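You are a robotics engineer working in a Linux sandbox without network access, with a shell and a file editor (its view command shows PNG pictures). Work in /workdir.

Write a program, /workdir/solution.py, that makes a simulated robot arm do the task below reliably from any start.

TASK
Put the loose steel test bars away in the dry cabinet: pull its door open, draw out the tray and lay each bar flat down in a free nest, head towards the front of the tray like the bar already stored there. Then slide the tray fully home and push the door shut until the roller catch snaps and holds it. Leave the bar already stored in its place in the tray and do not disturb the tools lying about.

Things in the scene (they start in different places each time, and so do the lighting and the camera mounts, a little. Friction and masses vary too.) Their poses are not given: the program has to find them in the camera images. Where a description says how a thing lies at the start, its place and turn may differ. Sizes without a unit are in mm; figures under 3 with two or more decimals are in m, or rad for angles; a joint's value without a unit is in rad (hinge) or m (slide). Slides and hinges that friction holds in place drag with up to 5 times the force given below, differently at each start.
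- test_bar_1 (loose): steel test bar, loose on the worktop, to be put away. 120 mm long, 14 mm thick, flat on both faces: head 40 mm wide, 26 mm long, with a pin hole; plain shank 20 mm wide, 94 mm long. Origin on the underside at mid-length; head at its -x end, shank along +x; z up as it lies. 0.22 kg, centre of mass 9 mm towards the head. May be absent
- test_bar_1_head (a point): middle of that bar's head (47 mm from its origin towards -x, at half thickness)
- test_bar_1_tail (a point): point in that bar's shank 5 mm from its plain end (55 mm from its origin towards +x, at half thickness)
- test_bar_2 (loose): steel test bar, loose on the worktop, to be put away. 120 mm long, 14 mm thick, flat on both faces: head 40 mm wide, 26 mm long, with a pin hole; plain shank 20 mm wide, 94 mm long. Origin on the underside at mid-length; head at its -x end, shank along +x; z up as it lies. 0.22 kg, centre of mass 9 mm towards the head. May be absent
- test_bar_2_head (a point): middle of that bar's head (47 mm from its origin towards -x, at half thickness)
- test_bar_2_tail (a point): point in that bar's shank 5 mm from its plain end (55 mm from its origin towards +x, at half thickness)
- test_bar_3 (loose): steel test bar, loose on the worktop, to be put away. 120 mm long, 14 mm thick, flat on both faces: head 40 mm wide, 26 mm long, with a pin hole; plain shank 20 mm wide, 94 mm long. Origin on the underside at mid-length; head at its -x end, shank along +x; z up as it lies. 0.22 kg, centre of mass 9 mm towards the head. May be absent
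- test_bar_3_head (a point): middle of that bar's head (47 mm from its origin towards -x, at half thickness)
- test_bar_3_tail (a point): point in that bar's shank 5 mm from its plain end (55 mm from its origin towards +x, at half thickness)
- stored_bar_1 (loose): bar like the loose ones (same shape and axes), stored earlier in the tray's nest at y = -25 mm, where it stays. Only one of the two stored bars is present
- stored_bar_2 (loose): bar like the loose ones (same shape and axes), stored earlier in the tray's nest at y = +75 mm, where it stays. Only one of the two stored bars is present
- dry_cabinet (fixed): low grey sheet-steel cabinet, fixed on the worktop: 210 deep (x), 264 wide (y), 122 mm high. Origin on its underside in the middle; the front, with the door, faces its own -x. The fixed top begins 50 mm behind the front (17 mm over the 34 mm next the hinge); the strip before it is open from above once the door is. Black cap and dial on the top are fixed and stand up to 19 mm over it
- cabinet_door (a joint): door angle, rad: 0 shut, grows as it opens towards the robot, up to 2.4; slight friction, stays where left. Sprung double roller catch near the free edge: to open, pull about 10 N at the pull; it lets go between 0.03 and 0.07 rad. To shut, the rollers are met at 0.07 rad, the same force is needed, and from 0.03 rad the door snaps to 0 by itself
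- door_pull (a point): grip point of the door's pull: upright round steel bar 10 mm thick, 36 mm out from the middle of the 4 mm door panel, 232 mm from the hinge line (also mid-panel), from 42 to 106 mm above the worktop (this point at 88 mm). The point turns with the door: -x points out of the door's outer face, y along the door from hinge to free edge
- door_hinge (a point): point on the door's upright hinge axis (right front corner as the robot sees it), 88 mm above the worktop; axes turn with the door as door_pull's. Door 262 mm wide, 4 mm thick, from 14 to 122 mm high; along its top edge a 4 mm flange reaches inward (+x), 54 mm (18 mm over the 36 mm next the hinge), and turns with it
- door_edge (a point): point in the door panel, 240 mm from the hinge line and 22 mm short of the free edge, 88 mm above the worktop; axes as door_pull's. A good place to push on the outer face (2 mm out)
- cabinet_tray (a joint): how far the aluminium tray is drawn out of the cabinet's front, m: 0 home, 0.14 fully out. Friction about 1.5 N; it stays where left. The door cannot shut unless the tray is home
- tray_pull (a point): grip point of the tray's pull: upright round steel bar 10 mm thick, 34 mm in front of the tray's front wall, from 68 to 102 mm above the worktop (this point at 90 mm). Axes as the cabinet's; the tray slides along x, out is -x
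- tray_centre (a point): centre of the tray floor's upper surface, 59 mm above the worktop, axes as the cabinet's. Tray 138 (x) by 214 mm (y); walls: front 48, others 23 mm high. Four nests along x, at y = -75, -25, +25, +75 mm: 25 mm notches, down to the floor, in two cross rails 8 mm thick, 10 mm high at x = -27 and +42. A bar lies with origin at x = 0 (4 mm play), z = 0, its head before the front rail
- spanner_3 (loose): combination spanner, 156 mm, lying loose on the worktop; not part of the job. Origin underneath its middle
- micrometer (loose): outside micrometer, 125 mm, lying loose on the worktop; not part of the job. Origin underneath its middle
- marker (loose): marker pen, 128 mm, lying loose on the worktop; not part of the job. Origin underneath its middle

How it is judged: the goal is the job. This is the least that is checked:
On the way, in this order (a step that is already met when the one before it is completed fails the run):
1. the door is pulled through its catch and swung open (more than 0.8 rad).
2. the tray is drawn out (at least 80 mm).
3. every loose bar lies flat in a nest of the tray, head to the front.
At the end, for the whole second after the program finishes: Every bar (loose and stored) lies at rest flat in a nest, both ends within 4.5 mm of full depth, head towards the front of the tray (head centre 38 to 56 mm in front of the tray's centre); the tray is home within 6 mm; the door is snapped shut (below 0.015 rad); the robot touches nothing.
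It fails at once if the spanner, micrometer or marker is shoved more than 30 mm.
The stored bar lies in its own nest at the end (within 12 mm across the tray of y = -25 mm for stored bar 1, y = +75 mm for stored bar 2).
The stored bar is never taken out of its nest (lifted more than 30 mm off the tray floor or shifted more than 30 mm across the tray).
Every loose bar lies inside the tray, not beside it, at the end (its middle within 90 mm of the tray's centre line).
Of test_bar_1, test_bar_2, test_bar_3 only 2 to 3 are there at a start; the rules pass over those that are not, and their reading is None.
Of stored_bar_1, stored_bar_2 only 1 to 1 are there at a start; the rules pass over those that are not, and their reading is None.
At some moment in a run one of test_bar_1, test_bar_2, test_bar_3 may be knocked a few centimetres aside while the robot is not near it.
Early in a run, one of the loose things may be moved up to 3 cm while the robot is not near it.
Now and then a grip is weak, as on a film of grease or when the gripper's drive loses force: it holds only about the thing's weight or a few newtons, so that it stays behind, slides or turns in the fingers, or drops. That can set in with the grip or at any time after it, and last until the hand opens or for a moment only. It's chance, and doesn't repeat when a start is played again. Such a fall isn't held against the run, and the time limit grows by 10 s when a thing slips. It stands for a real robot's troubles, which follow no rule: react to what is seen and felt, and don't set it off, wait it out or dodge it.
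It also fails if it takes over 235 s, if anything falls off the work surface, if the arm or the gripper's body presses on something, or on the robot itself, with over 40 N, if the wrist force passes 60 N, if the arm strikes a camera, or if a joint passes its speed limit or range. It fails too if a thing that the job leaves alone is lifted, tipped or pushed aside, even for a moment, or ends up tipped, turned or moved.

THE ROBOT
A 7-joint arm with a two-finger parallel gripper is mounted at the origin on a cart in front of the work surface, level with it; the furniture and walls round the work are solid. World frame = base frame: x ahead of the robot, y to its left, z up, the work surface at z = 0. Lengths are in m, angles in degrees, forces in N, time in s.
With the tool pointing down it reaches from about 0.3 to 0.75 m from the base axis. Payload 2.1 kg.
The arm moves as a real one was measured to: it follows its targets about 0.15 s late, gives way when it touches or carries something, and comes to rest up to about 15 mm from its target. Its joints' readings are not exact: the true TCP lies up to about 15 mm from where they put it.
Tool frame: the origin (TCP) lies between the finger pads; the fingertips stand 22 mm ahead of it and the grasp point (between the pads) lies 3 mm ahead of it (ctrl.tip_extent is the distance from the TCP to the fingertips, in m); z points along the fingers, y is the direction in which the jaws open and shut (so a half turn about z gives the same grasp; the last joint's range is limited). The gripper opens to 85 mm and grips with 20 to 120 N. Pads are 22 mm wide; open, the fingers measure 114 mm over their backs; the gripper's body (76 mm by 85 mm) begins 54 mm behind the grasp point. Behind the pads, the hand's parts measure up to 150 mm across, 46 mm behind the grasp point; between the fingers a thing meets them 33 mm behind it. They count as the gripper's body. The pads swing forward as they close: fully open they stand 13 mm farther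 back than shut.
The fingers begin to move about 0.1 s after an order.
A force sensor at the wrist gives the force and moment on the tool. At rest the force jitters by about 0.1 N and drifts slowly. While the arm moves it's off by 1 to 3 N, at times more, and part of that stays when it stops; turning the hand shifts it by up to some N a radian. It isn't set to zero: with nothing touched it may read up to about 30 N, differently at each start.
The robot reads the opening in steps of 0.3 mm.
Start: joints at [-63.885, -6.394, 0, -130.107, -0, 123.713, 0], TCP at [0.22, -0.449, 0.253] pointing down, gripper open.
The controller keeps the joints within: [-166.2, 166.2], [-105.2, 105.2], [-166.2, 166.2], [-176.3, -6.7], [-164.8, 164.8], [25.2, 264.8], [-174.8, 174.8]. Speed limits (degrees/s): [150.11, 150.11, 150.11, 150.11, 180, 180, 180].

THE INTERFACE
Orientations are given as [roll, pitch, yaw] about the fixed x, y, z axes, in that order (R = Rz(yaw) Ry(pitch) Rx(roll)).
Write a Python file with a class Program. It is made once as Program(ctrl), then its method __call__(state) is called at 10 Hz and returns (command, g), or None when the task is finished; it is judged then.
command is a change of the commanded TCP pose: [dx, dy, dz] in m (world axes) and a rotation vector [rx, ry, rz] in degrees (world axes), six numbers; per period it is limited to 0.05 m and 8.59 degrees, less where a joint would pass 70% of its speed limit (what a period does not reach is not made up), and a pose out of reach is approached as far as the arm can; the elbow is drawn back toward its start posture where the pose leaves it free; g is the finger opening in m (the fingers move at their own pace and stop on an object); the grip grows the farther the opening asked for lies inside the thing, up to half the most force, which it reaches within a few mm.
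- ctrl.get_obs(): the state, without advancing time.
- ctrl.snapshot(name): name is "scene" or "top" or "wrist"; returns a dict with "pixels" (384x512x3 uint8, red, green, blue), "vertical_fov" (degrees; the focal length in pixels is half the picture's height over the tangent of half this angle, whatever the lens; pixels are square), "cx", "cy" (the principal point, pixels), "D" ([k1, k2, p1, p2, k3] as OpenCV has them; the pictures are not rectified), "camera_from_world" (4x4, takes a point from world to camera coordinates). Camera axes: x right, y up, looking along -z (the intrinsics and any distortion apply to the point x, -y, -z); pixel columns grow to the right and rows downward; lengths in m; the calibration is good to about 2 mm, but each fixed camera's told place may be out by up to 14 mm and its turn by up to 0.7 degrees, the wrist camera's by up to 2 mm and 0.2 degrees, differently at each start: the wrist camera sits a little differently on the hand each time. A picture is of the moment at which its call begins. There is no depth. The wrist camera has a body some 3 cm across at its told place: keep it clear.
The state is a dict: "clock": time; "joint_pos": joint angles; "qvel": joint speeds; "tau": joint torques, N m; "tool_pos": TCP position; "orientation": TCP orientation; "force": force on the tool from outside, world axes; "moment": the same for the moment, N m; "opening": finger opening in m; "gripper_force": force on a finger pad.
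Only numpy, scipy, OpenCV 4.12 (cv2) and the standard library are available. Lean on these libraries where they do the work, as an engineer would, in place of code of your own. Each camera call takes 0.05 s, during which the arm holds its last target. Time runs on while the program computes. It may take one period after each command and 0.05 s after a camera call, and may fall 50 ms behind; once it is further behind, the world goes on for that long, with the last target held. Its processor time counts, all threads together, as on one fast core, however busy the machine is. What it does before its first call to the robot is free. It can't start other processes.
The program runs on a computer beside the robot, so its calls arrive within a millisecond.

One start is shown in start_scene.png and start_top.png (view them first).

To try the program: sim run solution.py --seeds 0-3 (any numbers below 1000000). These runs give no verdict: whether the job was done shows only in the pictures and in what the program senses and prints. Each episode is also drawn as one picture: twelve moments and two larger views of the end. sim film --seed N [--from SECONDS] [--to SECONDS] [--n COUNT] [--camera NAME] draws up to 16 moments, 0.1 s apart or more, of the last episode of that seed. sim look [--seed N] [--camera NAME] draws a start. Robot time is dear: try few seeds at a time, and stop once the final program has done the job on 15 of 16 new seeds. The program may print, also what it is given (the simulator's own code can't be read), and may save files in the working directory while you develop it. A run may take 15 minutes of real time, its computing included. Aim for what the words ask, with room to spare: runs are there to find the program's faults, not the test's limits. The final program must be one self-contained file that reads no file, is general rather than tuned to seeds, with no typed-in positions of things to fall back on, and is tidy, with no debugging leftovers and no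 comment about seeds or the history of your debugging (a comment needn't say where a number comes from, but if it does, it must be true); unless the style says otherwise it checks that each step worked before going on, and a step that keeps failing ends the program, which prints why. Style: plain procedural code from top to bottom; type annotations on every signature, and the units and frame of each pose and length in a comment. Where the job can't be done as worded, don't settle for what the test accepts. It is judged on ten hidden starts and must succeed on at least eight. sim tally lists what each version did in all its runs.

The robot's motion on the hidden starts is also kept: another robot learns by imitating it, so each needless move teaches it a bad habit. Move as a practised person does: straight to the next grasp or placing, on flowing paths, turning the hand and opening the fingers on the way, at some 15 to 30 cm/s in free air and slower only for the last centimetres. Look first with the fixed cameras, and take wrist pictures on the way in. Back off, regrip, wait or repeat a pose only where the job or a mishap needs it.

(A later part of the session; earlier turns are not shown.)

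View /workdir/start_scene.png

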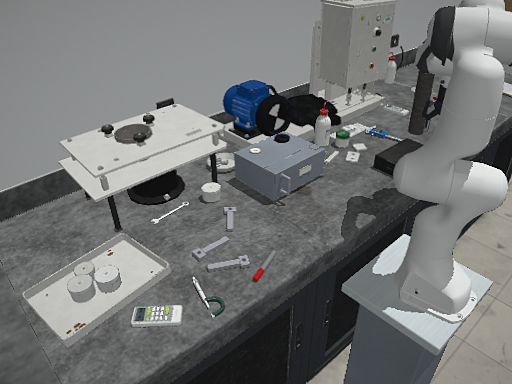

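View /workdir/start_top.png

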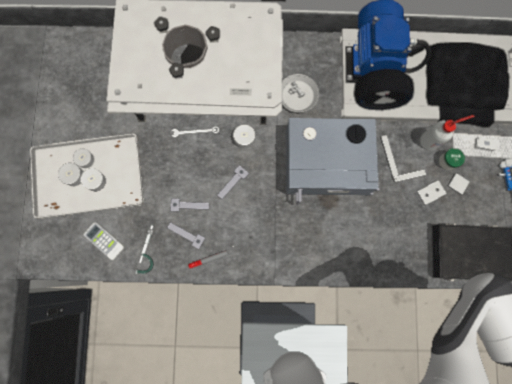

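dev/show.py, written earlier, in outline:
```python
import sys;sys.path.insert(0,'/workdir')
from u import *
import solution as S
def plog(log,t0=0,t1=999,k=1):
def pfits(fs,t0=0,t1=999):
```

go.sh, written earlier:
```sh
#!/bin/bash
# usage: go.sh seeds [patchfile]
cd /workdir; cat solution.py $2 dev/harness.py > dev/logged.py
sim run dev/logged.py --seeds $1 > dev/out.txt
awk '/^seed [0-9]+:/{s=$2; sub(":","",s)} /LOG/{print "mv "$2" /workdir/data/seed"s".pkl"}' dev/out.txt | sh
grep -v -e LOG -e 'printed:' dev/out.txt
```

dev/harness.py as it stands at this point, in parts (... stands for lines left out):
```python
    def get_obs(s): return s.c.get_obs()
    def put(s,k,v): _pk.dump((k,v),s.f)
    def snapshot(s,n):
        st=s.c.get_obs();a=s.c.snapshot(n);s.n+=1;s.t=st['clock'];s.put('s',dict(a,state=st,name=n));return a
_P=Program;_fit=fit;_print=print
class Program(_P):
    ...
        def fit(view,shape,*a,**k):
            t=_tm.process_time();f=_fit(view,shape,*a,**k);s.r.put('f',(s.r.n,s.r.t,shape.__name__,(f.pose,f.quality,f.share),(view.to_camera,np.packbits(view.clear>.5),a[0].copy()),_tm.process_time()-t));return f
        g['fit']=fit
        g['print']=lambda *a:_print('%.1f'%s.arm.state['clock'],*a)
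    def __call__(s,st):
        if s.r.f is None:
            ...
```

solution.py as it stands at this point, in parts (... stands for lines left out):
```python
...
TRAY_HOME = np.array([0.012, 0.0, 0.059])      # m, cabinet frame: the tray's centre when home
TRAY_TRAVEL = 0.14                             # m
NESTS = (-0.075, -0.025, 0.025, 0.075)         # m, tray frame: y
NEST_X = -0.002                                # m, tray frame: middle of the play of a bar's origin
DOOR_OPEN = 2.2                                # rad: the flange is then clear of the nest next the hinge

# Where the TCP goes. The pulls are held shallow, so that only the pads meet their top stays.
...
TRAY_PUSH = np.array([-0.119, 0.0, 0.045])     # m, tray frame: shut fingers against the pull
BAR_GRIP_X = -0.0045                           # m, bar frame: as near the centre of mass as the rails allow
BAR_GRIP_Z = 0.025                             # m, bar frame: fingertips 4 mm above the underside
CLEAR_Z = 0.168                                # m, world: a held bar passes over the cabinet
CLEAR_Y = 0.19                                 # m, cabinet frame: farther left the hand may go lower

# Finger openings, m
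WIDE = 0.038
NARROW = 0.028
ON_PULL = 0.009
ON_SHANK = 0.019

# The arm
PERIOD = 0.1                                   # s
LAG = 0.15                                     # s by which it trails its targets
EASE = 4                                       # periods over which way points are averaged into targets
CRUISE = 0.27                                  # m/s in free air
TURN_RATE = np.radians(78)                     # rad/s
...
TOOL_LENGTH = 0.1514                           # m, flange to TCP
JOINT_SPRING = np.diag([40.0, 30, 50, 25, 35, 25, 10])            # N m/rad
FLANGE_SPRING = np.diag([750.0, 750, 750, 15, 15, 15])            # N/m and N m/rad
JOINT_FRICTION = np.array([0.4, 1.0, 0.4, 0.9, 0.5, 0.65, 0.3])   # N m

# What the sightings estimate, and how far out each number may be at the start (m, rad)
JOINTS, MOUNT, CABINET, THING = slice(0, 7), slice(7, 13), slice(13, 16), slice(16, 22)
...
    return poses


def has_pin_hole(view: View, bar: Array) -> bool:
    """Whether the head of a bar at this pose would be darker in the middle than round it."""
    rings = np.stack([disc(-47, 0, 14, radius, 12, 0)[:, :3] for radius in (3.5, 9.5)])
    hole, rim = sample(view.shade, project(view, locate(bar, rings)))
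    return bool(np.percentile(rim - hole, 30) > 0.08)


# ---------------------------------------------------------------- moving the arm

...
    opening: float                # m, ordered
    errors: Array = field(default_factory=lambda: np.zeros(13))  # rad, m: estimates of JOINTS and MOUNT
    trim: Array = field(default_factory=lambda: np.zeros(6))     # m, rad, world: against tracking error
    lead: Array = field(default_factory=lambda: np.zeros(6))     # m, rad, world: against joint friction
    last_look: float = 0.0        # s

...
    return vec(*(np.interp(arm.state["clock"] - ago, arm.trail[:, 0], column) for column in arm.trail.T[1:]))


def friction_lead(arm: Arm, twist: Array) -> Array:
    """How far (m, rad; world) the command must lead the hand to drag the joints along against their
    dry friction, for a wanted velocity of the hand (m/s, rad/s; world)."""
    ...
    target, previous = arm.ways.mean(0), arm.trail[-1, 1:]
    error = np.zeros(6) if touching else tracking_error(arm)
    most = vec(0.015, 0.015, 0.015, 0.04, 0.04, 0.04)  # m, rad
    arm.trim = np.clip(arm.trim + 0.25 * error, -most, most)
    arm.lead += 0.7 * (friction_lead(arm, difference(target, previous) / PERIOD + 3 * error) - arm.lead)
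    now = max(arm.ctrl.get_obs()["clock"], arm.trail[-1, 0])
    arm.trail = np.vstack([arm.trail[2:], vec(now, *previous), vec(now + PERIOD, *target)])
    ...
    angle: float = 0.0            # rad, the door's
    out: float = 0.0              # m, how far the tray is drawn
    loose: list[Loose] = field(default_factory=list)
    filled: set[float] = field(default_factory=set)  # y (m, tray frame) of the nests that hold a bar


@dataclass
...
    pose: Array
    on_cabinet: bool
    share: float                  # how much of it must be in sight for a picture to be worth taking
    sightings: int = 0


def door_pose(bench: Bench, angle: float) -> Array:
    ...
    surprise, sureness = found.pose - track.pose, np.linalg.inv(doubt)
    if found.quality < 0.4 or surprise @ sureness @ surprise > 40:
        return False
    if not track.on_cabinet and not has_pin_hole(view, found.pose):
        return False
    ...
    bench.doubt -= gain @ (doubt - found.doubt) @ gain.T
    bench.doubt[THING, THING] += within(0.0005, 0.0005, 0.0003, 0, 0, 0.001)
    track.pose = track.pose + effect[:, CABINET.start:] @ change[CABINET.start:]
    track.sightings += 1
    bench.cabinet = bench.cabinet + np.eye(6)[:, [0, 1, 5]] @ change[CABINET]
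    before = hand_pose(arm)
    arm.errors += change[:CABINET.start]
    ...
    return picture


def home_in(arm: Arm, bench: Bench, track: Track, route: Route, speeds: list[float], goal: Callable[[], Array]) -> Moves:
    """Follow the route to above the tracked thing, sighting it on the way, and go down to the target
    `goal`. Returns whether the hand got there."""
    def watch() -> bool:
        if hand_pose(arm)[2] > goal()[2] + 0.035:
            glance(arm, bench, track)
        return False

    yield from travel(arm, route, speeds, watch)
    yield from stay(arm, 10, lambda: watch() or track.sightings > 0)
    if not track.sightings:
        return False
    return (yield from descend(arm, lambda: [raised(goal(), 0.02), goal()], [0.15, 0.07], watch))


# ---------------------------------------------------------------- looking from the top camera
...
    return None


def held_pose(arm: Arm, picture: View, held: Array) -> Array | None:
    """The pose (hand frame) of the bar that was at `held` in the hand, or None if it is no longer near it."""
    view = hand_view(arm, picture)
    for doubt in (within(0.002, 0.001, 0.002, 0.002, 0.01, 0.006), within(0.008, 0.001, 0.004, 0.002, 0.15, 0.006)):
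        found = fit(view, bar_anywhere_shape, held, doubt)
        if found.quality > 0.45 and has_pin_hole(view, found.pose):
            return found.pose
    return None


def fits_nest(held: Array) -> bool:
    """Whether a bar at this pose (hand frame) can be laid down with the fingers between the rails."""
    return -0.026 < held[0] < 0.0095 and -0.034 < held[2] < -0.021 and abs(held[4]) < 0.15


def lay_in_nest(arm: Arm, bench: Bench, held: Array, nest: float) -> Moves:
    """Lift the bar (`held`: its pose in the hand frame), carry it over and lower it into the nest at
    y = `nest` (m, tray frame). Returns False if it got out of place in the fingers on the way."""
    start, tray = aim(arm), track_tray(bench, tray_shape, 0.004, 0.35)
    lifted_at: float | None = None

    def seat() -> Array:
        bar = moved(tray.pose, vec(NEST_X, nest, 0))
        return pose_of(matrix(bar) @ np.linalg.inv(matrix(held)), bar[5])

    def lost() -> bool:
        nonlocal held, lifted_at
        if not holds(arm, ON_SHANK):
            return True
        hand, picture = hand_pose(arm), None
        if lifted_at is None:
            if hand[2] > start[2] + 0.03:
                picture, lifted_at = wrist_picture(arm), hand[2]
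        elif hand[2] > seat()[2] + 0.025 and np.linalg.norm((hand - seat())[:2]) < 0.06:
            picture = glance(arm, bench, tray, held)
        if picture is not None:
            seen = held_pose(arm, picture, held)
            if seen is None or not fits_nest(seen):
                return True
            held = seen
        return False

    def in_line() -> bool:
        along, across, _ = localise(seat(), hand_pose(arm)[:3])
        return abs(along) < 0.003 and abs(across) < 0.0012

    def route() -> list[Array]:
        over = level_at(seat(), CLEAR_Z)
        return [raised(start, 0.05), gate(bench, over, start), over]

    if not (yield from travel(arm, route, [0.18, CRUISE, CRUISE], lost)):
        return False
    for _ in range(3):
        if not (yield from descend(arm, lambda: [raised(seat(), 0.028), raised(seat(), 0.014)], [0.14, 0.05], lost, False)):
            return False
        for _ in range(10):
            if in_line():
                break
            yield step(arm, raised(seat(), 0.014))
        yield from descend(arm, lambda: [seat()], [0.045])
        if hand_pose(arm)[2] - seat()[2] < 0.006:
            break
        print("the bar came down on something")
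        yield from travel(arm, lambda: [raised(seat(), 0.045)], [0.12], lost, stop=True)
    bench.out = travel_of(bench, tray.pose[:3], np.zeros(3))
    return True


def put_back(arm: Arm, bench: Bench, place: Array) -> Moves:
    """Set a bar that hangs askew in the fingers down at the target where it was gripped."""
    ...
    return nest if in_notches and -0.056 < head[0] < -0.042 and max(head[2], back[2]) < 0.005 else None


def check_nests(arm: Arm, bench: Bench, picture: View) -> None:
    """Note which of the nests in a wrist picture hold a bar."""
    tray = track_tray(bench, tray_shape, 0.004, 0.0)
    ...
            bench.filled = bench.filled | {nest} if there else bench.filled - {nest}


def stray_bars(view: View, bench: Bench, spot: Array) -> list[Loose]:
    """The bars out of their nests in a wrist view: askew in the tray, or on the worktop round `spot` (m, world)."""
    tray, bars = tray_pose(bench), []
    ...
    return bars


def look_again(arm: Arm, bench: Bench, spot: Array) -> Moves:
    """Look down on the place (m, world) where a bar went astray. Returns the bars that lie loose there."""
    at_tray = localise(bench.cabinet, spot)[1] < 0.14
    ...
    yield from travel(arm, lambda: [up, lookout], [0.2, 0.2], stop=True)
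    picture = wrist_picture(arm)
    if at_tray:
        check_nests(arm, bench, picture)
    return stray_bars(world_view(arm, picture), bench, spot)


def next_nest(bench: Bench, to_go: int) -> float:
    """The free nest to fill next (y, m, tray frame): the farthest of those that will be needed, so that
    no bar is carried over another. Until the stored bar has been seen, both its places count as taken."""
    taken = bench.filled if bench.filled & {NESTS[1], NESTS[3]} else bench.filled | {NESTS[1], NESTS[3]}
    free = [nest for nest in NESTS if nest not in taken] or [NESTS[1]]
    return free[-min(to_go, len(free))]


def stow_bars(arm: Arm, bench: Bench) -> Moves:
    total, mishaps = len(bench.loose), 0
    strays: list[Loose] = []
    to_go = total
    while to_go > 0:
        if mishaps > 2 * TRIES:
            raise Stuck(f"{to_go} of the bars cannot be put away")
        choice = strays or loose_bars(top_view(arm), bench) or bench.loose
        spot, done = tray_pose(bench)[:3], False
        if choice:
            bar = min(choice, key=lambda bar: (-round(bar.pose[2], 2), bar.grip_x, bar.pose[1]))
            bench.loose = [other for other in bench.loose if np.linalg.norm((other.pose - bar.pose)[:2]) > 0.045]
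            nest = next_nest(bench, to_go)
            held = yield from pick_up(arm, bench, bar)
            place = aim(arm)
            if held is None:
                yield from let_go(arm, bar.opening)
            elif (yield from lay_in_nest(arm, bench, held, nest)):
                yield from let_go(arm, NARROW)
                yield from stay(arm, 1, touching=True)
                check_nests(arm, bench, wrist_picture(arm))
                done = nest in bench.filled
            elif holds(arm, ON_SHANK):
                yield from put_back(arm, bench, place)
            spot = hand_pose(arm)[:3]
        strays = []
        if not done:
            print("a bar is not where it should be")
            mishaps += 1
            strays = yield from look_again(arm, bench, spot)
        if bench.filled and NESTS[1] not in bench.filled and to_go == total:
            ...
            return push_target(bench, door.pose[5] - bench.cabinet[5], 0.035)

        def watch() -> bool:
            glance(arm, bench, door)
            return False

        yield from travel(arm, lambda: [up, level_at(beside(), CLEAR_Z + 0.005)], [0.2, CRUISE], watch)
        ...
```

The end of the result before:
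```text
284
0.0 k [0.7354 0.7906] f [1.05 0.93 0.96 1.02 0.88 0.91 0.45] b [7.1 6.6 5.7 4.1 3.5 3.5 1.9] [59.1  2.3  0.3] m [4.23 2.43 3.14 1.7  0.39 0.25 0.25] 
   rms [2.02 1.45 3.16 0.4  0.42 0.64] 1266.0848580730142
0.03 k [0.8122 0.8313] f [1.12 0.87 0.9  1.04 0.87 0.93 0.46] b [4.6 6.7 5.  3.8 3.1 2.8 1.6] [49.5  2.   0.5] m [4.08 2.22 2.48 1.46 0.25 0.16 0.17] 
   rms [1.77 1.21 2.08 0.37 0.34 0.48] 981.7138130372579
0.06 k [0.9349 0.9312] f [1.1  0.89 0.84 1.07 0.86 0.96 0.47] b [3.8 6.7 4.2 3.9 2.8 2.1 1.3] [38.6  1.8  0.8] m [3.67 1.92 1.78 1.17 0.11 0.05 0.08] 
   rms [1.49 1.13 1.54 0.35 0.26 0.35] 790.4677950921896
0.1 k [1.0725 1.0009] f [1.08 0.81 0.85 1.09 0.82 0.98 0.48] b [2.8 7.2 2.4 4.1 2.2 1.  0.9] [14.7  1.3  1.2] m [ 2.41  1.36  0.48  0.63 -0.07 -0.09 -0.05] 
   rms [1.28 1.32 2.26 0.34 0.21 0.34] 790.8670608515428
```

```bash
cd /workdir/dev; cat > armsim.py <<'E'
from show import *
Q0=np.radians([-63.885,-6.394,0,-130.107,0,123.713,0])
KQ=np.diag([40.,30,50,25,35,25,10]);KX=np.diag([750.]*3+[15]*3);BQ=np.diag([4.,6,5,5,3,2,1]);BX=np.diag([37.]*3+[2]*3)
class Sim:
    def __init__(s,q,f=(1.05,.9,.85,1.05,.86,.96,.47),ramp=.1):
        s.q=q.copy();s.qc=q.copy();s.q0=q.copy();s.v=np.zeros(7);s.t=0;s.f=np.array(f);s.load=0;s.pose=S.pose_of(S.kinematics(q)[0],0);s.ramp=ramp;s.tc=0
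    def command(s,c):
        s.pose=S.displaced(s.pose,np.r_[c[:3],np.radians(c[3:])]);s.q0=s.qc.copy();s.tc=s.t
        for i in range(3):
            H,h,o=S.kinematics(s.qc);J=S.jacobian(h,o,H[:3,3]);P=np.linalg.pinv(J)
            s.qc=s.qc+P@S.difference(s.pose,S.pose_of(H,0))+(i==0)*.06*(np.eye(7)-P@J)@(Q0-s.qc)
    def run(s,T):
        dt=.005
        for i in range(round(T/dt)):
            if i%5==0:
                H,h,o=S.kinematics(s.q);Jf=S.jacobian(h,o,o[-1]);K=KQ+Jf.T@KX@Jf;B=BQ+Jf.T@BX@Jf;M=np.diag([.4,.4,.4,.4,.1,.08,.08])
                for m,p,n in((4,o[3],3),(3.5,o[4],4),(2.5,o[6],7)):
                    Jp=S.jacobian(h,o,p)[:3].copy();Jp[:,n:]=0;M=M+m*Jp.T@Jp
                A=M+dt*B;ext=-Jf[2]*(.8+s.load)
            s.t+=dt;qc=s.q0+(s.qc-s.q0)*min(1,(s.t-s.tc)/s.ramp);b=M@s.v+dt*(K@(qc-s.q)+ext)
            for _ in range(3):
                for j in range(7):
                    r=b[j]-A[j]@s.v+A[j,j]*s.v[j];s.v[j]=np.sign(r)*max(abs(r)-dt*s.f[j],0)/A[j,j]
            s.q=s.q+dt*s.v
    def get_obs(s):return dict(clock=s.t,joint_pos=np.degrees(s.q),opening=.04,force=np.zeros(3))
if __name__=='__main__':
  log,=stream('../data/p4.pkl','l');t=np.array([l[1]['clock'] for l in log])
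  for ramp in(.1,.05,.005):
    k0=np.searchsorted(t,13.6);sim=Sim(np.radians(log[k0][1]['joint_pos']),ramp=ramp);E=[]
    for k in range(k0,k0+85):
        st=log[k][1];E.append(S.difference(S.pose_of(S.kinematics(sim.q)[0],0),S.pose_of(S.kinematics(np.radians(st['joint_pos']))[0],0)))
        sim.load=2.2*(.015<st['opening']<.022)
        sim.run(t[k+1]-t[k]-.1);d=S.difference(log[k][7],sim.pose);sim.command(np.r_[d[:3],np.degrees(d[3:])]);sim.run(.1)
    print(ramp,(np.array(E)[5:].std(0)*[1e3,1e3,1e3,57,57,57]).round(2))
E
python3 armsim.py
```

```text
0.1 [1.9  6.74 6.67 0.65 0.27 3.75]
0.05 [2.26 8.95 8.62 0.64 0.3  5.18]
0.005 [ 2.59 10.92 10.33  0.62  0.33  6.29]
```

```bash
cd /workdir/dev; python3 - <<'E'
s=open('armsim.py').read()
s=s.replace("s.ramp=ramp;s.tc=0","s.ramp=ramp;s.tc=0;s.h=[np.r_[-1,q]]")
s=s.replace("    def run(s,T):","        s.h=s.h[-6:]+[np.r_[s.t+1e-6,s.q0],np.r_[s.t+.1,s.qc]];s.H=np.array(s.h)\n    def run(s,T):")
s=s.replace("qc=s.q0+(s.qc-s.q0)*min(1,(s.t-s.tc)/s.ramp)","qc=np.array([np.interp(s.t-s.ramp,s.H[:,0],c) for c in s.H.T[1:]]) if len(s.h)>1 else s.qc")
s=s.replace("for ramp in(.1,.05,.005)","for ramp in(.04,.05,.06,.07)").replace("ramp=.1","ramp=.055")
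open('armsim.py','w').write(s)
E
python3 armsim.py
cat > t13.py <<'E'
from armsim import *
import itertools
def lead(arm,twist,vel,P):
    hand,h,o=S.kinematics(S.readings(arm));J,Jf=S.jacobian(h,o,hand[:3,3]),S.jacobian(h,o,o[-1]);Pi=np.linalg.pinv(J)
    drag=P['f']*np.array([1,.9,.85,1.05,.86,.96,.47])*np.tanh(Pi@twist/P['v0'])+P['b']*(BQ+Jf.T@BX@Jf)@Pi@vel
    return J@np.linalg.solve(KQ+Jf.T@KX@Jf,drag)-P['b']*(S.LAG-.055)*vel
def trial(P,fs=1):
    S.LAG=P['lag']
    def step(arm,way,touching=False):
        arm.ways=np.vstack([arm.ways[1:],way]);target,previous=arm.ways.mean(0),arm.trail[-1,1:]
        error=S.tracking_error(arm);arm.trim=np.clip((1-P['leak'])*arm.trim+P['g']*error,-.03,.03)
        vel=S.difference(target,previous)/.1
        arm.lead+=P['a']*(lead(arm,vel+P['e']*error,vel,P)-arm.lead)
        now=max(arm.ctrl.t,arm.trail[-1,0]);arm.trail=np.vstack([arm.trail[2:],S.vec(now,*previous),S.vec(now+.1,*target)])
        ch=S.difference(S.displaced(target,arm.trim+arm.lead),arm.sent);ch[3:]*=min(1,np.radians(8.5)/(np.linalg.norm(ch[3:])+1e-9));arm.sent=S.displaced(arm.sent,ch);return np.r_[ch[:3],np.degrees(ch[3:])],0
    S.step=step
    sim=Sim(Q0);sim.f=sim.f*fs;st=S.pose_of(S.kinematics(Q0)[0],0);arm=S.Arm(sim,sim.get_obs(),None,st.copy(),np.tile(st,(4,1)),np.tile(np.r_[0,st],(12,1)),0)
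    E=[];F=[];G=[];p=lambda x,y,z,w:S.vec(x,y,z,0,0,w)
    def job():
        yield from S.travel(arm,lambda:[p(.45,-.05,.17,-.1)],[.27],stop=True)
        for b,n in(((.49,.11,-2.7),(.52,-.14)),((.47,.32,-.45),(.53,-.09)),((.6,.24,2.9),(.53,-.04)),((.45,.45,1.5),(.55,.06))):
            yield from S.travel(arm,lambda:[S.rise_clear(arm) if 0 else up[0],p(b[0],b[1],.1,b[2])],[.2,.27]) if (up:=[S.rise_clear(arm)]) else ()
            yield from S.travel(arm,lambda:[p(b[0],b[1],.045,b[2]),p(b[0],b[1],.025,b[2])],[.15,.07],stop=True)
            yield from S.stay(arm,2);G.append((S.hand_pose(arm)-S.aim(arm))[:3]);sim.load=2.2;yield from S.stay(arm,2)
            yield from S.travel(arm,lambda:[p(b[0],b[1],.075,b[2]),p(b[0],max(b[1]-.1,.11),.168,b[2]*.7),p(*n,.168,-.15)],[.18,.27,.27])
            for c in S.travel(arm,lambda:[p(*n,.112,-.15),p(*n,.098,-.15),p(*n,.084,-.15)],[.14,.05,.045],stop=True):
                h=S.hand_pose(arm)
                if .12<h[2]<.14:E.append(h[:2]-n)
                if h[2]<.098:F.append(h[:2]-n)
                yield c
            yield from S.stay(arm,2);sim.load=0;yield from S.stay(arm,3)
    k=0;X=[]
    for c,_ in job():
        k+=1
        if k%3==0 and S.hand_pose(arm)[2]>.11 and arm.ways[-1,2]<arm.ways[0,2]:sim.run(.05);arm.trail[-2:,0]+=.05
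        sim.command(c);sim.run(.1);arm.state=sim.get_obs();X.append(S.tracking_error(arm)[:3])
    f=lambda A:(np.abs(A).max(0)*1e3).round(1)
    return 'wall',f(E),'rail',f(F),'grip',f(G),'rms',(np.std(X,0)*1e3).round(1)
if __name__=='__main__':
    from multiprocessing import Pool
    base=dict(f=.9,v0=.04,b=1,lag=.15,g=.25,a=.7,e=3,leak=0)
    L=[dict(f=.7,b=0),{},dict(b=0),dict(g=.15),dict(g=.08),dict(v0=.02),dict(a=1),dict(e=0),dict(e=6),dict(lag=.19),dict(g=.12,e=5,v0=.025),dict(g=.12,v0=.025,a=1),dict(g=.12,lag=.18),dict(g=.12,lag=.18,a=1,v0=.02),dict(g=.12,leak=.1),dict(f=1,g=.12)]
    for d,r in zip(L,Pool(4).map(trial,[base|d for d in L])):print(*r,d)
E
OMP_NUM_THREADS=1 OPENBLAS_NUM_THREADS=1 python3 t13.py
```

```text
0.04 [1.47 3.55 3.81 0.65 0.24 1.58]
0.05 [1.4  2.87 3.17 0.65 0.23 1.05]
0.06 [1.36 2.34 2.62 0.65 0.23 0.55]
0.07 [1.34 2.06 2.2  0.65 0.23 0.28]
wall [3.5 2.6] rail [1.7 0.7] grip [2.3 0.9 1.2] rms [2.  1.3 1.3] {'f': 0.7, 'b': 0}
wall [2.2 0.8] rail [1.3 0.8] grip [0.9 0.3 1.4] rms [1.1 0.8 1.1] {}
wall [2.8 1.9] rail [1.9 0.9] grip [2.2 1.1 1.1] rms [1.6 1.2 1.3] {'b': 0}
wall [1.3 1.3] rail [1.5 0.9] grip [1.3 0.9 1.7] rms [1.1 0.8 1.1] {'g': 0.15}
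wall [1.3 1.3] rail [1.4 1.3] grip [1.4 1.2 1.7] rms [1.  0.8 1.1] {'g': 0.08}
wall [2.  1.2] rail [1.2 0.9] grip [0.8 0.5 1.5] rms [1.  0.8 1.1] {'v0': 0.02}
wall [1.6 1.4] rail [1.1 1.3] grip [1.3 0.6 1.4] rms [1.  1.  1.2] {'a': 1}
wall [0.8 0.7] rail [2.8 0.8] grip [1.7 0.6 1.5] rms [1.3 0.9 1.1] {'e': 0}
wall [2.3 0.8] rail [1.3 0.9] grip [0.8 0.6 1.2] rms [1.  0.8 1.1] {'e': 6}
wall [0.6 1.3] rail [1.7 0.6] grip [1.2 0.8 1.2] rms [1.1 0.8 0.8] {'lag': 0.19}
wall [1.3 1.1] rail [1.  0.8] grip [0.4 0.4 1.6] rms [0.9 0.8 1.1] {'g': 0.12, 'e': 5, 'v0': 0.025}
wall [1.1 1.9] rail [1. 1.] grip [1.  1.1 1.7] rms [0.8 0.9 1.2] {'g': 0.12, 'v0': 0.025, 'a': 1}
wall [0.9 2. ] rail [1.8 1.2] grip [1.7 1.5 1.3] rms [1.  0.9 0.9] {'g': 0.12, 'lag': 0.18}
wall [0.8 1.3] rail [0.9 1.1] grip [1.  1.4 1.7] rms [0.7 0.9 1.1] {'g': 0.12, 'lag': 0.18, 'a': 1, 'v0': 0.02}
wall [1.2 1. ] rail [0.6 1.2] grip [1.7 0.9 1.9] rms [0.9 0.8 1. ] {'g': 0.12, 'leak': 0.1}
wall [1.6 1.2] rail [1.5 1.1] grip [1.2 0.9 1.7] rms [1.  0.8 1.1] {'f': 1, 'g': 0.12}
```

```bash
cd /workdir/dev; python3 - <<'E'
from show import *
log,=stream('../data/p4.pkl','l');last=None
for l in log:
    s=l[1];k=(round(s['opening']*1e3,1),round(s['gripper_force']/4))
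    if k!=last and s['gripper_force']>0 and s['clock']>16:print('%.1f:%.1f/%.0f'%(s['clock'],k[0],s['gripper_force']),end='  ')
    last=k
E
```

```text
17.7:18.3/61  21.1:18.3/62  21.2:18.3/61  31.2:19.0/33  31.3:18.3/61  33.0:18.3/63  33.1:18.3/61  35.6:31.5/6  35.8:38.0/2  35.9:38.0/2  41.4:18.3/62  57.4:3.7/6  57.5:0.7/34  65.2:18.3/62  77.0:18.3/62  88.8:18.3/62  100.5:18.3/62  100.8:18.3/58  100.9:18.6/46  103.9:18.6/42  104.0:18.6/34  104.1:18.6/38  104.2:18.0/44  104.3:17.6/44  104.4:16.9/44  104.5:16.6/46  104.8:16.6/52  105.1:16.9/47  105.2:17.3/45  106.8:17.3/48  106.9:17.6/47  107.0:17.6/45  107.1:27.8/0  111.6:18.3/63
```

```bash
cd /workdir; cat > dev/ed.py <<'E'
import re
P='/workdir/solution.py'
src=open(P).read()
def rep(a,b):
    global src
    assert src.count(a)==1,(src.count(a),a)
    src=src.replace(a,b)
def func(name,new):
    global src
    m=re.search(r'^def %s\(.*?(?=\n\n\n)'%name,src,re.S|re.M);assert m,name
    src=src[:m.start()]+new.strip('\n')+src[m.end()+(0 if new.strip() else 3):]
def save(): open(P,'w').write(src)
E
cd dev; python3 - <<'E'
from ed import *
import ed
rep('''NEST_X = -0.002                                # m, tray frame: middle of the play of a bar's origin
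''','''STORED_NESTS = (-0.025, 0.075)                 # m, tray frame: y of the two that may hold the stored bar
NEST_X = -0.0015                               # m, tray frame: middle of the play of a bar's origin
''')
rep('''CLEAR_Z = 0.168 ''','''LEAN = 0.08                                    # rad: at the nest next the hinge the hand leans off the door
CLEAR_Z = 0.168 ''')
rep('''NARROW = 0.028
''','''NARROW = 0.028
IN_NEST = 0.026
''')
rep('''LAG = 0.15                                     # s by which it trails its targets
''','''DELAY = 0.065                                  # s before a command takes effect
LAG = 0.18                                     # s by which the hand is meant to trail its targets
''')
rep('''JOINT_FRICTION = np.array([0.4, 1.0, 0.4, 0.9, 0.5, 0.65, 0.3])   # N m
''','''JOINT_DAMPER = np.diag([4.0, 6, 5, 5, 3, 2, 1])                   # N m s/rad
FLANGE_DAMPER = np.diag([37.0, 37, 37, 2, 2, 2])                  # N s/m and N m s/rad
JOINT_FRICTION = np.array([0.9, 0.8, 0.75, 0.95, 0.75, 0.85, 0.4])  # N m
''')
func('has_pin_hole','''
def has_pin_hole(view: View, bar: Array) -> bool:
    """Whether the head of a bar at this pose would be darker in the middle than all round it."""
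    rings = np.stack([disc(-47, 0, 14, radius, 16, 0)[:, :3] for radius in (4, 9)])
    hole, rim = sample(view.shade, project(view, locate(bar, rings)))
    return bool(np.percentile(rim - hole, 15) > 0.04 and np.median(rim - hole) > 0.1)
''')
func('friction_lead','''
def drag_lead(arm: Arm, velocity: Array, error: Array) -> Array:
    """How far (m, rad; world) the command must lead the target to draw the joints along against their
    friction and damping, at a velocity of the hand (m/s, rad/s; world) and with a tracking error to undo."""
    hand, hinges, origins = kinematics(readings(arm))
    at_hand, at_flange = jacobian(hinges, origins, hand[:3, 3]), jacobian(hinges, origins, origins[-1])
    to_joints = np.linalg.pinv(at_hand)
    drag = JOINT_FRICTION * np.tanh(to_joints @ (velocity + 5 * error) / 0.03)
    drag += (JOINT_DAMPER + at_flange.T @ FLANGE_DAMPER @ at_flange) @ to_joints @ velocity
    spring = JOINT_SPRING + at_flange.T @ FLANGE_SPRING @ at_flange
    return at_hand @ np.linalg.solve(spring, drag) - (LAG - DELAY) * velocity
''')
rep('''arm.trim + 0.25 * error, -most, most)
    arm.lead += 0.7 * (friction_lead(arm, difference(target, previous) / PERIOD + 3 * error) - arm.lead)''','''arm.trim + 0.15 * error, -most, most)
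    arm.lead += 0.8 * (drag_lead(arm, difference(target, previous) / PERIOD, error) - arm.lead)''')
rep("# m, rad, world: against joint friction","# m, rad, world: against the joints' drag")
rep('''    filled: set[float] = field(default_factory=set)  # y (m, tray frame) of the nests that hold a bar
''','''    filled: set[float] = field(default_factory=set)  # m, tray frame: y of the nests known to hold a bar
    stored: float | None = None   # m, tray frame: y of the stored bar's nest, once known
''')
rep('''    sightings: int = 0
''','''    sighted_at: float = np.inf    # m, how far the hand had yet to go at the last sighting
''')
rep('''    track.sightings += 1
''','')
func('glance','''
def glance(arm: Arm, bench: Bench, track: Track, goal: Array, held: Array | None = None) -> View | None:
    """On the way to the target `goal`, take a wrist picture and sight the tracked thing if it is near and
    well in view and the hand has come a good deal closer since the last sighting. `held` is the pose of
    a bar in the hand frame. Returns the picture, if one was taken."""
    hand = hand_pose(arm)
    to_go = float(np.linalg.norm((goal - hand)[:3]))
    if arm.state["clock"] - arm.last_look < 0.3 or not 0.03 < to_go < 0.7 * track.sighted_at:
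        return None
    view = world_view(arm, arm.lens, held)
    edges = edges_of(view, track.shape, track.pose)
    away = np.linalg.norm((locate(track.pose, edges[:, :3].mean(0)) - hand[:3])[:2])
    if away > 0.13 or share_in_sight(view, edges, track.pose) < track.share:
        return None
    picture = wrist_picture(arm)
    if sight(arm, bench, track, world_view(arm, picture, held)):
        track.sighted_at = to_go
    return picture
''')
func('home_in','''
def home_in(arm: Arm, bench: Bench, track: Track, route: Route, speeds: list[float], goal: Callable[[], Array]) -> Moves:
    """Follow the route to above the tracked thing, sighting it on the way, and go down to the target
    `goal`. Returns whether the hand got there."""
    def look() -> bool:
        glance(arm, bench, track, goal())
        return False

    yield from travel(arm, route, speeds, look)
    yield from stay(arm, 10, lambda: look() or track.sighted_at < np.inf)
    if track.sighted_at == np.inf:
        return False
    return (yield from descend(arm, lambda: [raised(goal(), 0.02), goal()], [0.15, 0.07], look))
''')
func('held_pose','''
def held_pose(arm: Arm, picture: View, held: Array) -> Array | None:
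    """The pose (hand frame) of the bar that was at `held` in the hand. None if it has slid or turned so
    far that it cannot be laid down with the fingers between the rails."""
    view = hand_view(arm, picture)
    found = fit(view, bar_anywhere_shape, held, within(0.002, 0.001, 0.002, 0.002, 0.01, 0.006))
    if found.quality < 0.45 or abs(found.pose[2] - held[2]) > 0.002 or not has_pin_hole(view, found.pose):
        found = fit(view, bar_anywhere_shape, held, within(0.006, 0.001, 0.0025, 0.002, 0.15, 0.006))
    x, _, z, _, pitch, _ = found.pose
    usable = -0.027 < x < 0.0095 and -0.034 < z < -0.0215 and abs(pitch) < 0.15
    return found.pose if usable and found.quality > 0.35 and has_pin_hole(view, found.pose) else None
''')
func('fits_nest','')
func('lay_in_nest','''
def lay_in_nest(arm: Arm, bench: Bench, held: Array, nest: float) -> Moves:
    """Lift the bar (`held`: its pose in the hand frame), carry it over and lower it into the nest at
    y = `nest` (m, tray frame). Returns whether it is down and can be let go."""
    start, tray = aim(arm), track_tray(bench, tray_shape, 0.003, 0.35)
    lean = LEAN if nest == NESTS[0] else 0.0
    lifted, astray = False, False

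    def seat(back: float = 0.0, up: float = 0.0) -> Array:
        """Target with the bar in the nest, or `back` (m) towards the rear and `up` (m) from there."""
        bar = moved(tray.pose, vec(NEST_X + back, nest, up + 0.02 * lean)) - vec(0, 0, 0, lean, 0, 0)
        return pose_of(matrix(bar) @ np.linalg.inv(matrix(held)), bar[5])

    def slipped() -> bool:
        nonlocal held, lifted, astray
        astray = not holds(arm, ON_SHANK)
        picture = None
        if not astray and lifted:
            picture = glance(arm, bench, tray, seat(), held)
        elif not astray and hand_pose(arm)[2] > start[2] + 0.025:
            picture, lifted = wrist_picture(arm), True
        if picture is not None:
            seen = held_pose(arm, picture, held)
            held, astray = (held, True) if seen is None else (seen, False)
        return astray

    def in_line() -> bool:
        along, across, _ = hand_pose(arm)[:3] - seat()[:3]
        along, across, _ = rotation(tray.pose).inv().apply([along, across, 0])
        return abs(along) < 0.003 and abs(across) < 0.0015

    def route() -> list[Array]:
        over = level_at(seat(0.005), CLEAR_Z)
        return [raised(start, 0.05), gate(bench, over, start), over]

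    yield from travel(arm, route, [0.18, CRUISE, CRUISE], slipped)
    for _ in range(3):
        if astray:
            return False
        past_wall = yield from descend(arm, lambda: [seat(0.004, 0.04), seat(0, 0.022), seat(0, 0.013)],
                                       [0.15, 0.09, 0.05], slipped, stop=False)
        if past_wall:
            yield from stay(arm, 8, in_line)
            yield from descend(arm, lambda: [seat()], [0.045])
            if hand_pose(arm)[2] < seat()[2] + 0.006:
                bench.out = travel_of(bench, tray.pose[:3], np.zeros(3))
                return True
        if not astray:
            print("the bar came down on something")
            tray.sighted_at, above = np.inf, seat(0.004, max(0.05, aim(arm)[2] - seat()[2] + 0.015))
            yield from travel(arm, lambda: [above], [0.12], slipped, stop=True)
    return False
''')
func('check_nests','''
def check_nests(arm: Arm, bench: Bench, picture: View, nests: set[float]) -> None:
    """Note which of these nests (y, m, tray frame) hold a bar in a wrist picture, and where the stored one is."""
    tray = track_tray(bench, tray_shape, 0.003, 0.0)
    if sight(arm, bench, tray, world_view(arm, picture)):
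        bench.out = travel_of(bench, tray.pose[:3], np.zeros(3))
    view, empty = world_view(arm, picture), set()
    for nest in (nests | set(STORED_NESTS) if bench.stored is None else nests) - bench.filled:
        place = moved(tray.pose, vec(NEST_X, nest, 0))
        if share_in_sight(view, disc(-47, 0, 14, 10, 12, 0), place) > 0.9:
            found = fit(view, bar_anywhere_shape, place, within(0.003, 0.002, 0.002, 0.01, 0.02, 0.02))
            there = found.quality > 0.35 and has_pin_hole(view, found.pose) and seated(tray.pose, found.pose) == nest
            (bench.filled if there else empty).add(nest)
    if bench.stored is None:
        seen = [nest for nest in STORED_NESTS if nest in bench.filled]
        possible = seen or [nest for nest in STORED_NESTS if nest not in empty]
        if seen or len(possible) == 1:
            bench.stored = possible[0]
            bench.filled.add(bench.stored)


def taken_nests(bench: Bench) -> set[float]:
    """The nests (y, m, tray frame) to keep out of: until the stored bar is seen, both of its places."""
    return bench.filled | set(STORED_NESTS) if bench.stored is None else bench.filled
''')
func('stray_bars','''
def stray_bars(view: View, bench: Bench, spot: Array, in_tray: bool) -> list[Array]:
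    """Poses of the bars out of their nests in a wrist view, the topmost first: on the worktop round
    `spot` (m, world) and, if asked, askew in the tray."""
    tray = tray_pose(bench)
    fits = [fit(view, bar_shape, guess, within(*FLAT))
            for guess in scan_for_bars(view, vec(*spot[:2], 0, 0, 0, 0), 0.13, 0.15, 4)]
    fits = [found for found in fits if not over_cabinet(bench, found.pose[:3])]
    for bright in (-1, 1) if in_tray else ():
        fits += [fit(view, bar_anywhere_shape, guess, within(*ASKEW))
                 for guess in scan_for_bars(view, raised(tray, 0.01), 0.08, 0.12, 6, bright)]
    bars = [moved(tray, vec(NEST_X, nest, 0)) for nest in taken_nests(bench)]
    stowed, eye = len(bars), np.linalg.inv(view.to_camera)[:3, 3]

    def bearing(bar: Array) -> Array:
        ray = locate(bar, vec(-0.047, 0, 0.014)) - eye
        return ray / np.linalg.norm(ray)

    for found in sorted(fits, key=lambda found: -found.quality * found.share):
        new = all(np.linalg.norm(bearing(found.pose) - bearing(other)) > 0.035 for other in bars)
        if new and found.quality > 0.5 and found.share > 0.6 and has_pin_hole(view, found.pose):
            bars.append(found.pose)
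    return sorted(bars[stowed:], key=lambda bar: (-round(bar[2], 2), np.linalg.norm((bar[:3] - spot)[:2])))
''')
func('look_again','''
def look_again(arm: Arm, bench: Bench, spot: Array, grip_x: float) -> Moves:
    """Look down on the place (m, world) where a bar went astray. Returns the bar that lies loose
    there, to be gripped at grip_x (m, bar frame) if on the worktop, or None."""
    in_tray = localise(bench.cabinet, spot)[1] < 0.15
    centre = tray_pose(bench) if in_tray else vec(*spot[:2], 0, 0, 0, aim(arm)[5])
    up, lookout = rise_clear(arm), moved(centre, vec(0.045, 0, 0.18))
    yield from travel(arm, lambda: [up, lookout], [0.2, 0.2], stop=True)
    picture = wrist_picture(arm)
    if in_tray:
        check_nests(arm, bench, picture, set(NESTS))
    for pose in stray_bars(world_view(arm, picture), bench, spot, in_tray):
        if pose[2] > 0.03:
            return Loose(pose, BAR_GRIP_X, NARROW + 0.004, 0.6 * ASKEW)
        return Loose(pose, grip_x, NARROW + 0.004, FLAT)
    return None
''')
func('next_nest','''
def next_nest(bench: Bench, to_go: int) -> float:
    """The nest to fill next (y, m, tray frame). The one next the hinge is used only if it must be, and
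    then first; the others from the far side on, so that a bar is seldom carried over another."""
    free = [nest for nest in NESTS if nest not in taken_nests(bench)]
    if not free:
        raise Stuck("no nest is seen to be free")
    spare = len(free) + (bench.stored is None) - to_go
    return free[min(max(spare, 0), len(free) - 1)]


def next_bar(arm: Arm, bench: Bench) -> Loose | None:
    """The easiest bar that the top camera now shows, else one that the arm hides from it."""
    bars = loose_bars(top_view(arm), bench) or bench.loose
    if not bars:
        return None
    bar = min(bars, key=lambda bar: (bar.grip_x, bar.pose[1]))
    bench.loose.sort(key=lambda known: np.linalg.norm((known.pose - bar.pose)[:2]))
    if bench.loose and np.linalg.norm((bench.loose[0].pose - bar.pose)[:2]) < 0.07:
        del bench.loose[0]
    return bar


def stow(arm: Arm, bench: Bench, bar: Loose, nest: float) -> Moves:
    """Put a bar in the nest at y = `nest` (m, tray frame); returns whether it is seen to lie there."""
    held = yield from pick_up(arm, bench, bar)
    place = aim(arm)
    if held is None:
        yield from let_go(arm, bar.opening)
    elif (yield from lay_in_nest(arm, bench, held, nest)):
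        yield from let_go(arm, IN_NEST)
        yield from stay(arm, 1, touching=True)
        check_nests(arm, bench, wrist_picture(arm), {nest})
    elif holds(arm, ON_SHANK):
        yield from put_back(arm, bench, place)
    return nest in bench.filled
''')
func('stow_bars','''
def stow_bars(arm: Arm, bench: Bench) -> Moves:
    total, mishaps, stray = len(bench.loose), 0, None
    while (to_go := total - len(bench.filled - {bench.stored})) > 0:
        if mishaps > 2 * TRIES:
            raise Stuck(f"{to_go} of the bars cannot be put away")
        bar, stray = stray or next_bar(arm, bench), None
        if bar is None:
            print("a bar is missing")
            mishaps += 1
            stray = yield from look_again(arm, bench, tray_pose(bench)[:3], BAR_GRIP_X)
        elif not (yield from stow(arm, bench, bar, next_nest(bench, to_go))):
            print("a bar went astray")
            mishaps += 1
            stray = yield from look_again(arm, bench, hand_pose(arm)[:3], bar.grip_x)
''')
rep('''TRIES = 4
''','''FLAT = np.array([0.005, 0.005, 0, 0, 0, 0.06])             # m, rad: how well a stray bar is first placed on the
ASKEW = np.array([0.005, 0.005, 0.008, 0.05, 0.08, 0.06])  # worktop, and when it lies askew in the tray

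TRIES = 4
''')
rep("glance(arm, bench, door)\n","glance(arm, bench, door, beside())\n")
save()
s=open('harness.py').read()
s=s.replace("s.put('s',dict(a,state=st,name=n))","s.put('s',dict(a,state=st,name=n)) if s.n<92 else 0")
s=s.replace("g['print']=lambda *a:_print('%.1f'%s.arm.state['clock'],*a)","s.bad=0\n        def pr(*a): s.bad+=1;_print('%.1f'%s.arm.state['clock'],*a)\n        g['print']=pr")
s=s.replace("        return r","        return None if s.bad>globals().get('MAXBAD',2) else r")
open('harness.py','w').write(s)
E
sed -i '/^# replay/,$d' t9.py; python3 t9.py | cut -c1-120; ./go.sh 0; python3 show.py 0 f | tail -42;cp $(ls -t ../pics/film*_0.png | head -1) ../m.png
```

View /workdir/m.png

```text
0 [0.6483 0.0115 0.0822] 3 [] 0.82* 0.82* 0.82* 0.40* 0.57 0.36* 0.31* 0.35 0.18 0.18
1 [ 0.6695 -0.0899 -0.1601] 3 [] 0.87* 0.86* 0.85* 0.53 0.55 0.50 0.36 0.39* 0.12 0.12
2 [ 0.6642 -0.083  -0.1374] 2 [] 0.86* 0.86* 0.57 0.54 0.36* 0.50 0.46* 0.41 0.12 0.12
3 [ 0.6497 -0.1028 -0.0078] 3 [(16, 0.038)] 0.86* 0.83* 0.82* 0.53 0.33 0.32 0.35 0.53 0.12 0.16
4 [ 0.6634 -0.0239 -0.0882] 2 [] 0.84* 0.82* 0.33 0.53 0.40 0.50 0.36 0.28 0.14 0.18
5 [ 0.6575 -0.0538 -0.1661] 2 [] 0.86* 0.83* 0.52 0.30 0.45 0.22 0.20 0.50 0.20 0.18
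6 [ 0.6621 -0.0828 -0.0589] 3 [] 0.86* 0.86* 0.85* 0.56 0.55 0.53 0.47 0.46 0.12 0.18
7 [ 0.6669 -0.0115 -0.0901] 3 [] 0.85* 0.84* 0.85* 0.52 0.54 0.53 0.32 0.33* 0.17 0.18
8 [ 0.6546 -0.0105  0.0479] 2 [] 0.88* 0.85* 0.55 0.49 0.50 0.39 0.42 0.48 0.10 0.11
9 [ 0.6839 -0.0811  0.0286] 2 [] 0.85* 0.86* 0.54 0.53 0.32 0.26 0.54 0.31 0.12 0.16
10 [ 0.6696 -0.09   -0.1279] 2 [] 0.78* 0.78* 0.31 0.30 0.30 0.32 0.26 0.24 0.13 0.17
11 [ 0.632  -0.0597 -0.1486] 3 [] 0.86* 0.87* 0.87* 0.52 0.52 0.51 0.53 0.34 0.13 0.18
12 [ 0.6504  0.0019 -0.1232] 2 [] 0.87* 0.86* 0.52 0.56 0.29 0.25 0.39 0.40* 0.11 0.12
13 [ 0.684  -0.0106 -0.0914] 2 [] 0.86* 0.85* 0.55 0.57 0.40 0.54 0.32* 0.49 0.12 0.12
14 [ 0.6693 -0.0608  0.073 ] 2 [] 0.84* 0.82* 0.42 0.53 0.28 0.32* 0.30 0.36 0.11 0.12
15 [ 0.6656 -0.0149 -0.1429] 2 [] 0.86* 0.85* 0.53 0.55 0.42 0.30 0.25 0.35 0.11 0.12
seed 0: ran (55.26 s, 0.21 s of it while the program computed)
  peaks (forces smoothed over 0.04 s; joint_speed as a share of its limit): {'wrist_N': 20.66, 'joint_speed': 0.6}
    35.5 a bar went astray
    50.9 the door is not yet shut (0.07 rad)
    53.9 done: 4 bars in the tray, tray home, door shut
seed 0 drawn, picture: /workdir/pics/film_22_0.png
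1 run
13 20.0 tray        536.0  -66.9   60.0   -0.0    0.1   -9.1 | d  -0.3   0.1   1.0 q 0.70 s 0.71 27ms
13 20.0 bar_anywhe    3.4    1.1  -24.6   -0.0   -0.2   -0.4 | d  -0.1   0.0   0.4 q 0.62 s 0.59 19ms
14 20.6 tray        536.4  -66.8   59.8    0.1   -0.0   -9.0 | d   0.1   0.2   0.6 q 0.62 s 0.50 27ms
14 20.6 bar_anywhe    3.4    1.1  -24.7    0.0   -0.2   -0.6 | d   0.0  -0.1  -0.0 q 0.67 s 0.59 20ms
15 21.8 tray        537.0  -67.1   59.2   -0.0   -0.0   -9.0 | d   0.4   0.1   0.2 q 0.59 s 0.42 23ms
15 21.8 bar_anywhe  523.0 -140.9   58.6   -0.1    0.1  -11.3 | d  -0.8   0.1  -0.5 q 0.69 s 0.92 27ms
15 21.8 bar_anywhe  532.4  -92.6   58.9   -0.0   -0.1   -9.0 | d   0.8  -0.9  -0.2 q 0.18 s 0.65 27ms
17 24.5 bar         587.3  239.0   -1.3    0.0   -0.0  170.8 | d  -3.4  -0.8  -1.3 q 0.83 s 0.83 48ms
18 24.9 bar         587.1  238.6   -1.0   -0.0   -0.1  170.9 | d  -0.5  -0.3  -1.0 q 0.75 s 1.00 31ms
19 25.2 bar         587.2  238.2   -0.6   -0.0   -0.0  170.9 | d  -0.4  -0.4  -0.6 q 0.77 s 1.00 15ms
20 26.6 bar_anywhe    4.3    0.4  -23.9   -0.0   -0.0    0.1 | d   0.1   0.4  -0.1 q 0.84 s 0.57 19ms
21 28.0 tray        535.8  -67.1   60.0   -0.0    0.0   -9.0 | d  -1.3  -0.3   1.0 q 0.69 s 0.37 44ms
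21 28.0 bar_anywhe    4.1    0.5  -23.7   -0.0    0.0    0.3 | d  -0.2   0.1   0.2 q 0.69 s 0.57 27ms
22 28.6 tray        536.4  -67.2   60.4   -0.0   -0.0   -9.0 | d   0.3   0.0   1.2 q 0.78 s 0.64 51ms
22 28.6 bar_anywhe    4.0    0.4  -23.3   -0.0    0.0    0.2 | d  -0.1  -0.1   0.5 q 0.77 s 0.57 31ms
23 29.2 tray        536.2  -67.1   59.7    0.0    0.1   -9.0 | d  -0.1   0.2   0.2 q 0.65 s 0.71 31ms
23 29.2 bar_anywhe    4.0    0.4  -23.1   -0.0    0.0    0.2 | d   0.0  -0.0   0.2 q 0.73 s 0.57 19ms
24 30.4 tray        536.9  -67.1   59.4   -0.0   -0.0   -9.0 | d   0.5   0.0   0.4 q 0.52 s 0.55 27ms
24 30.4 bar_anywhe  530.3  -90.9   58.9    0.0   -0.3   -8.9 | d  -1.3   0.5  -0.2 q 0.69 s 0.88 31ms
26 32.5 bar         458.1  314.3   -1.6    0.0   -0.0  333.7 | d  -3.2  -2.9  -1.6 q 0.87 s 1.00 47ms
27 32.9 bar         458.2  313.7   -1.1   -0.0   -0.0  333.7 | d   0.3  -0.5  -1.1 q 0.86 s 0.93 19ms
28 33.2 bar         458.5  314.1   -1.0   -0.0   -0.0  333.7 | d   0.6  -0.2  -1.0 q 0.78 s 1.00 11ms
29 34.7 bar_anywhe    6.4    0.1  -25.8    0.0   -0.1    0.0 | d   1.3   0.1  -0.8 q 0.80 s 0.56 27ms
30 36.1 bar         508.6  131.2   -0.0    0.0    0.0  343.8 | d  -0.6  -0.0  -0.0 q 0.87 s 1.00 32ms
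30 36.1 bar         474.9  146.9   -0.0    0.0   -0.0  332.0 | d  -2.4  -0.4  -0.0 q 0.18 s 1.00 31ms
30 36.1 bar         526.6  126.0   -0.0    0.0   -0.0  163.7 | d  -2.7   2.8  -0.0 q 0.48 s 1.00 32ms
30 36.1 bar         535.7  123.4   -0.0   -0.0    0.0  163.7 | d -13.5   4.1  -0.0 q 0.51 s 0.89 32ms
31 36.5 bar         508.5  131.3   -0.9    0.0   -0.0  343.8 | d  -0.1   0.1  -0.9 q 0.86 s 1.00 23ms
32 37.0 bar         509.4  131.6   -1.1   -0.0    0.0  343.8 | d   1.0   0.2  -1.1 q 0.81 s 1.00 24ms
33 37.4 bar         509.7  131.6   -1.0   -0.0   -0.0  343.8 | d   0.8   0.2  -1.0 q 0.79 s 1.00 16ms
34 38.8 bar_anywhe    6.0    0.1  -25.5   -0.0   -0.1    0.0 | d   1.5   0.1  -1.0 q 0.85 s 0.57 27ms
35 39.6 tray        536.5  -66.6   59.7   -0.0   -0.0   -8.9 | d  -0.8  -0.1   0.7 q 0.42 s 0.45 47ms
35 39.6 bar_anywhe    6.1    0.1  -25.6   -0.0   -0.0    0.1 | d   0.1   0.0  -0.1 q 0.71 s 0.57 23ms
36 39.9 tray        536.4  -66.3   60.3   -0.1    0.0   -8.9 | d  -0.3   0.4   1.0 q 0.64 s 0.65 41ms
36 39.9 bar_anywhe    5.9    0.3  -25.1   -0.0   -0.0    0.1 | d  -0.2   0.1   0.5 q 0.77 s 0.57 28ms
37 40.3 tray        536.6  -66.2   60.1   -0.0   -0.0   -8.9 | d   0.0   0.2   0.7 q 0.59 s 0.60 15ms
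37 40.3 bar_anywhe    5.9    0.3  -24.9   -0.0   -0.0    0.1 | d   0.0  -0.0   0.1 q 0.72 s 0.57 20ms
38 41.3 tray        537.0  -65.8   59.7    0.0    0.0   -8.9 | d   0.3   0.4   0.7 q 0.56 s 0.50 20ms
38 41.3 bar_anywhe  538.5  -41.2   59.1    0.0   -0.0   -9.0 | d  -1.1  -0.1  -0.1 q 0.67 s 0.88 24ms
39 50.9 door        536.1 -199.8    0.4    0.0   -0.3   -4.8 | d   0.0  -0.6   0.4 q 0.70 s 0.81 43ms
40 53.9 door        536.2 -199.9   -0.2    0.0   -0.3   -8.8 | d   0.2  -0.6  -0.2 q 0.68 s 0.79 47ms
errors [-0.01  0.41  0.62  0.11  1.5  -0.44  0.27] [-0.0011  0.0005  0.0006  0.0026 -0.0002 -0.0004]
```

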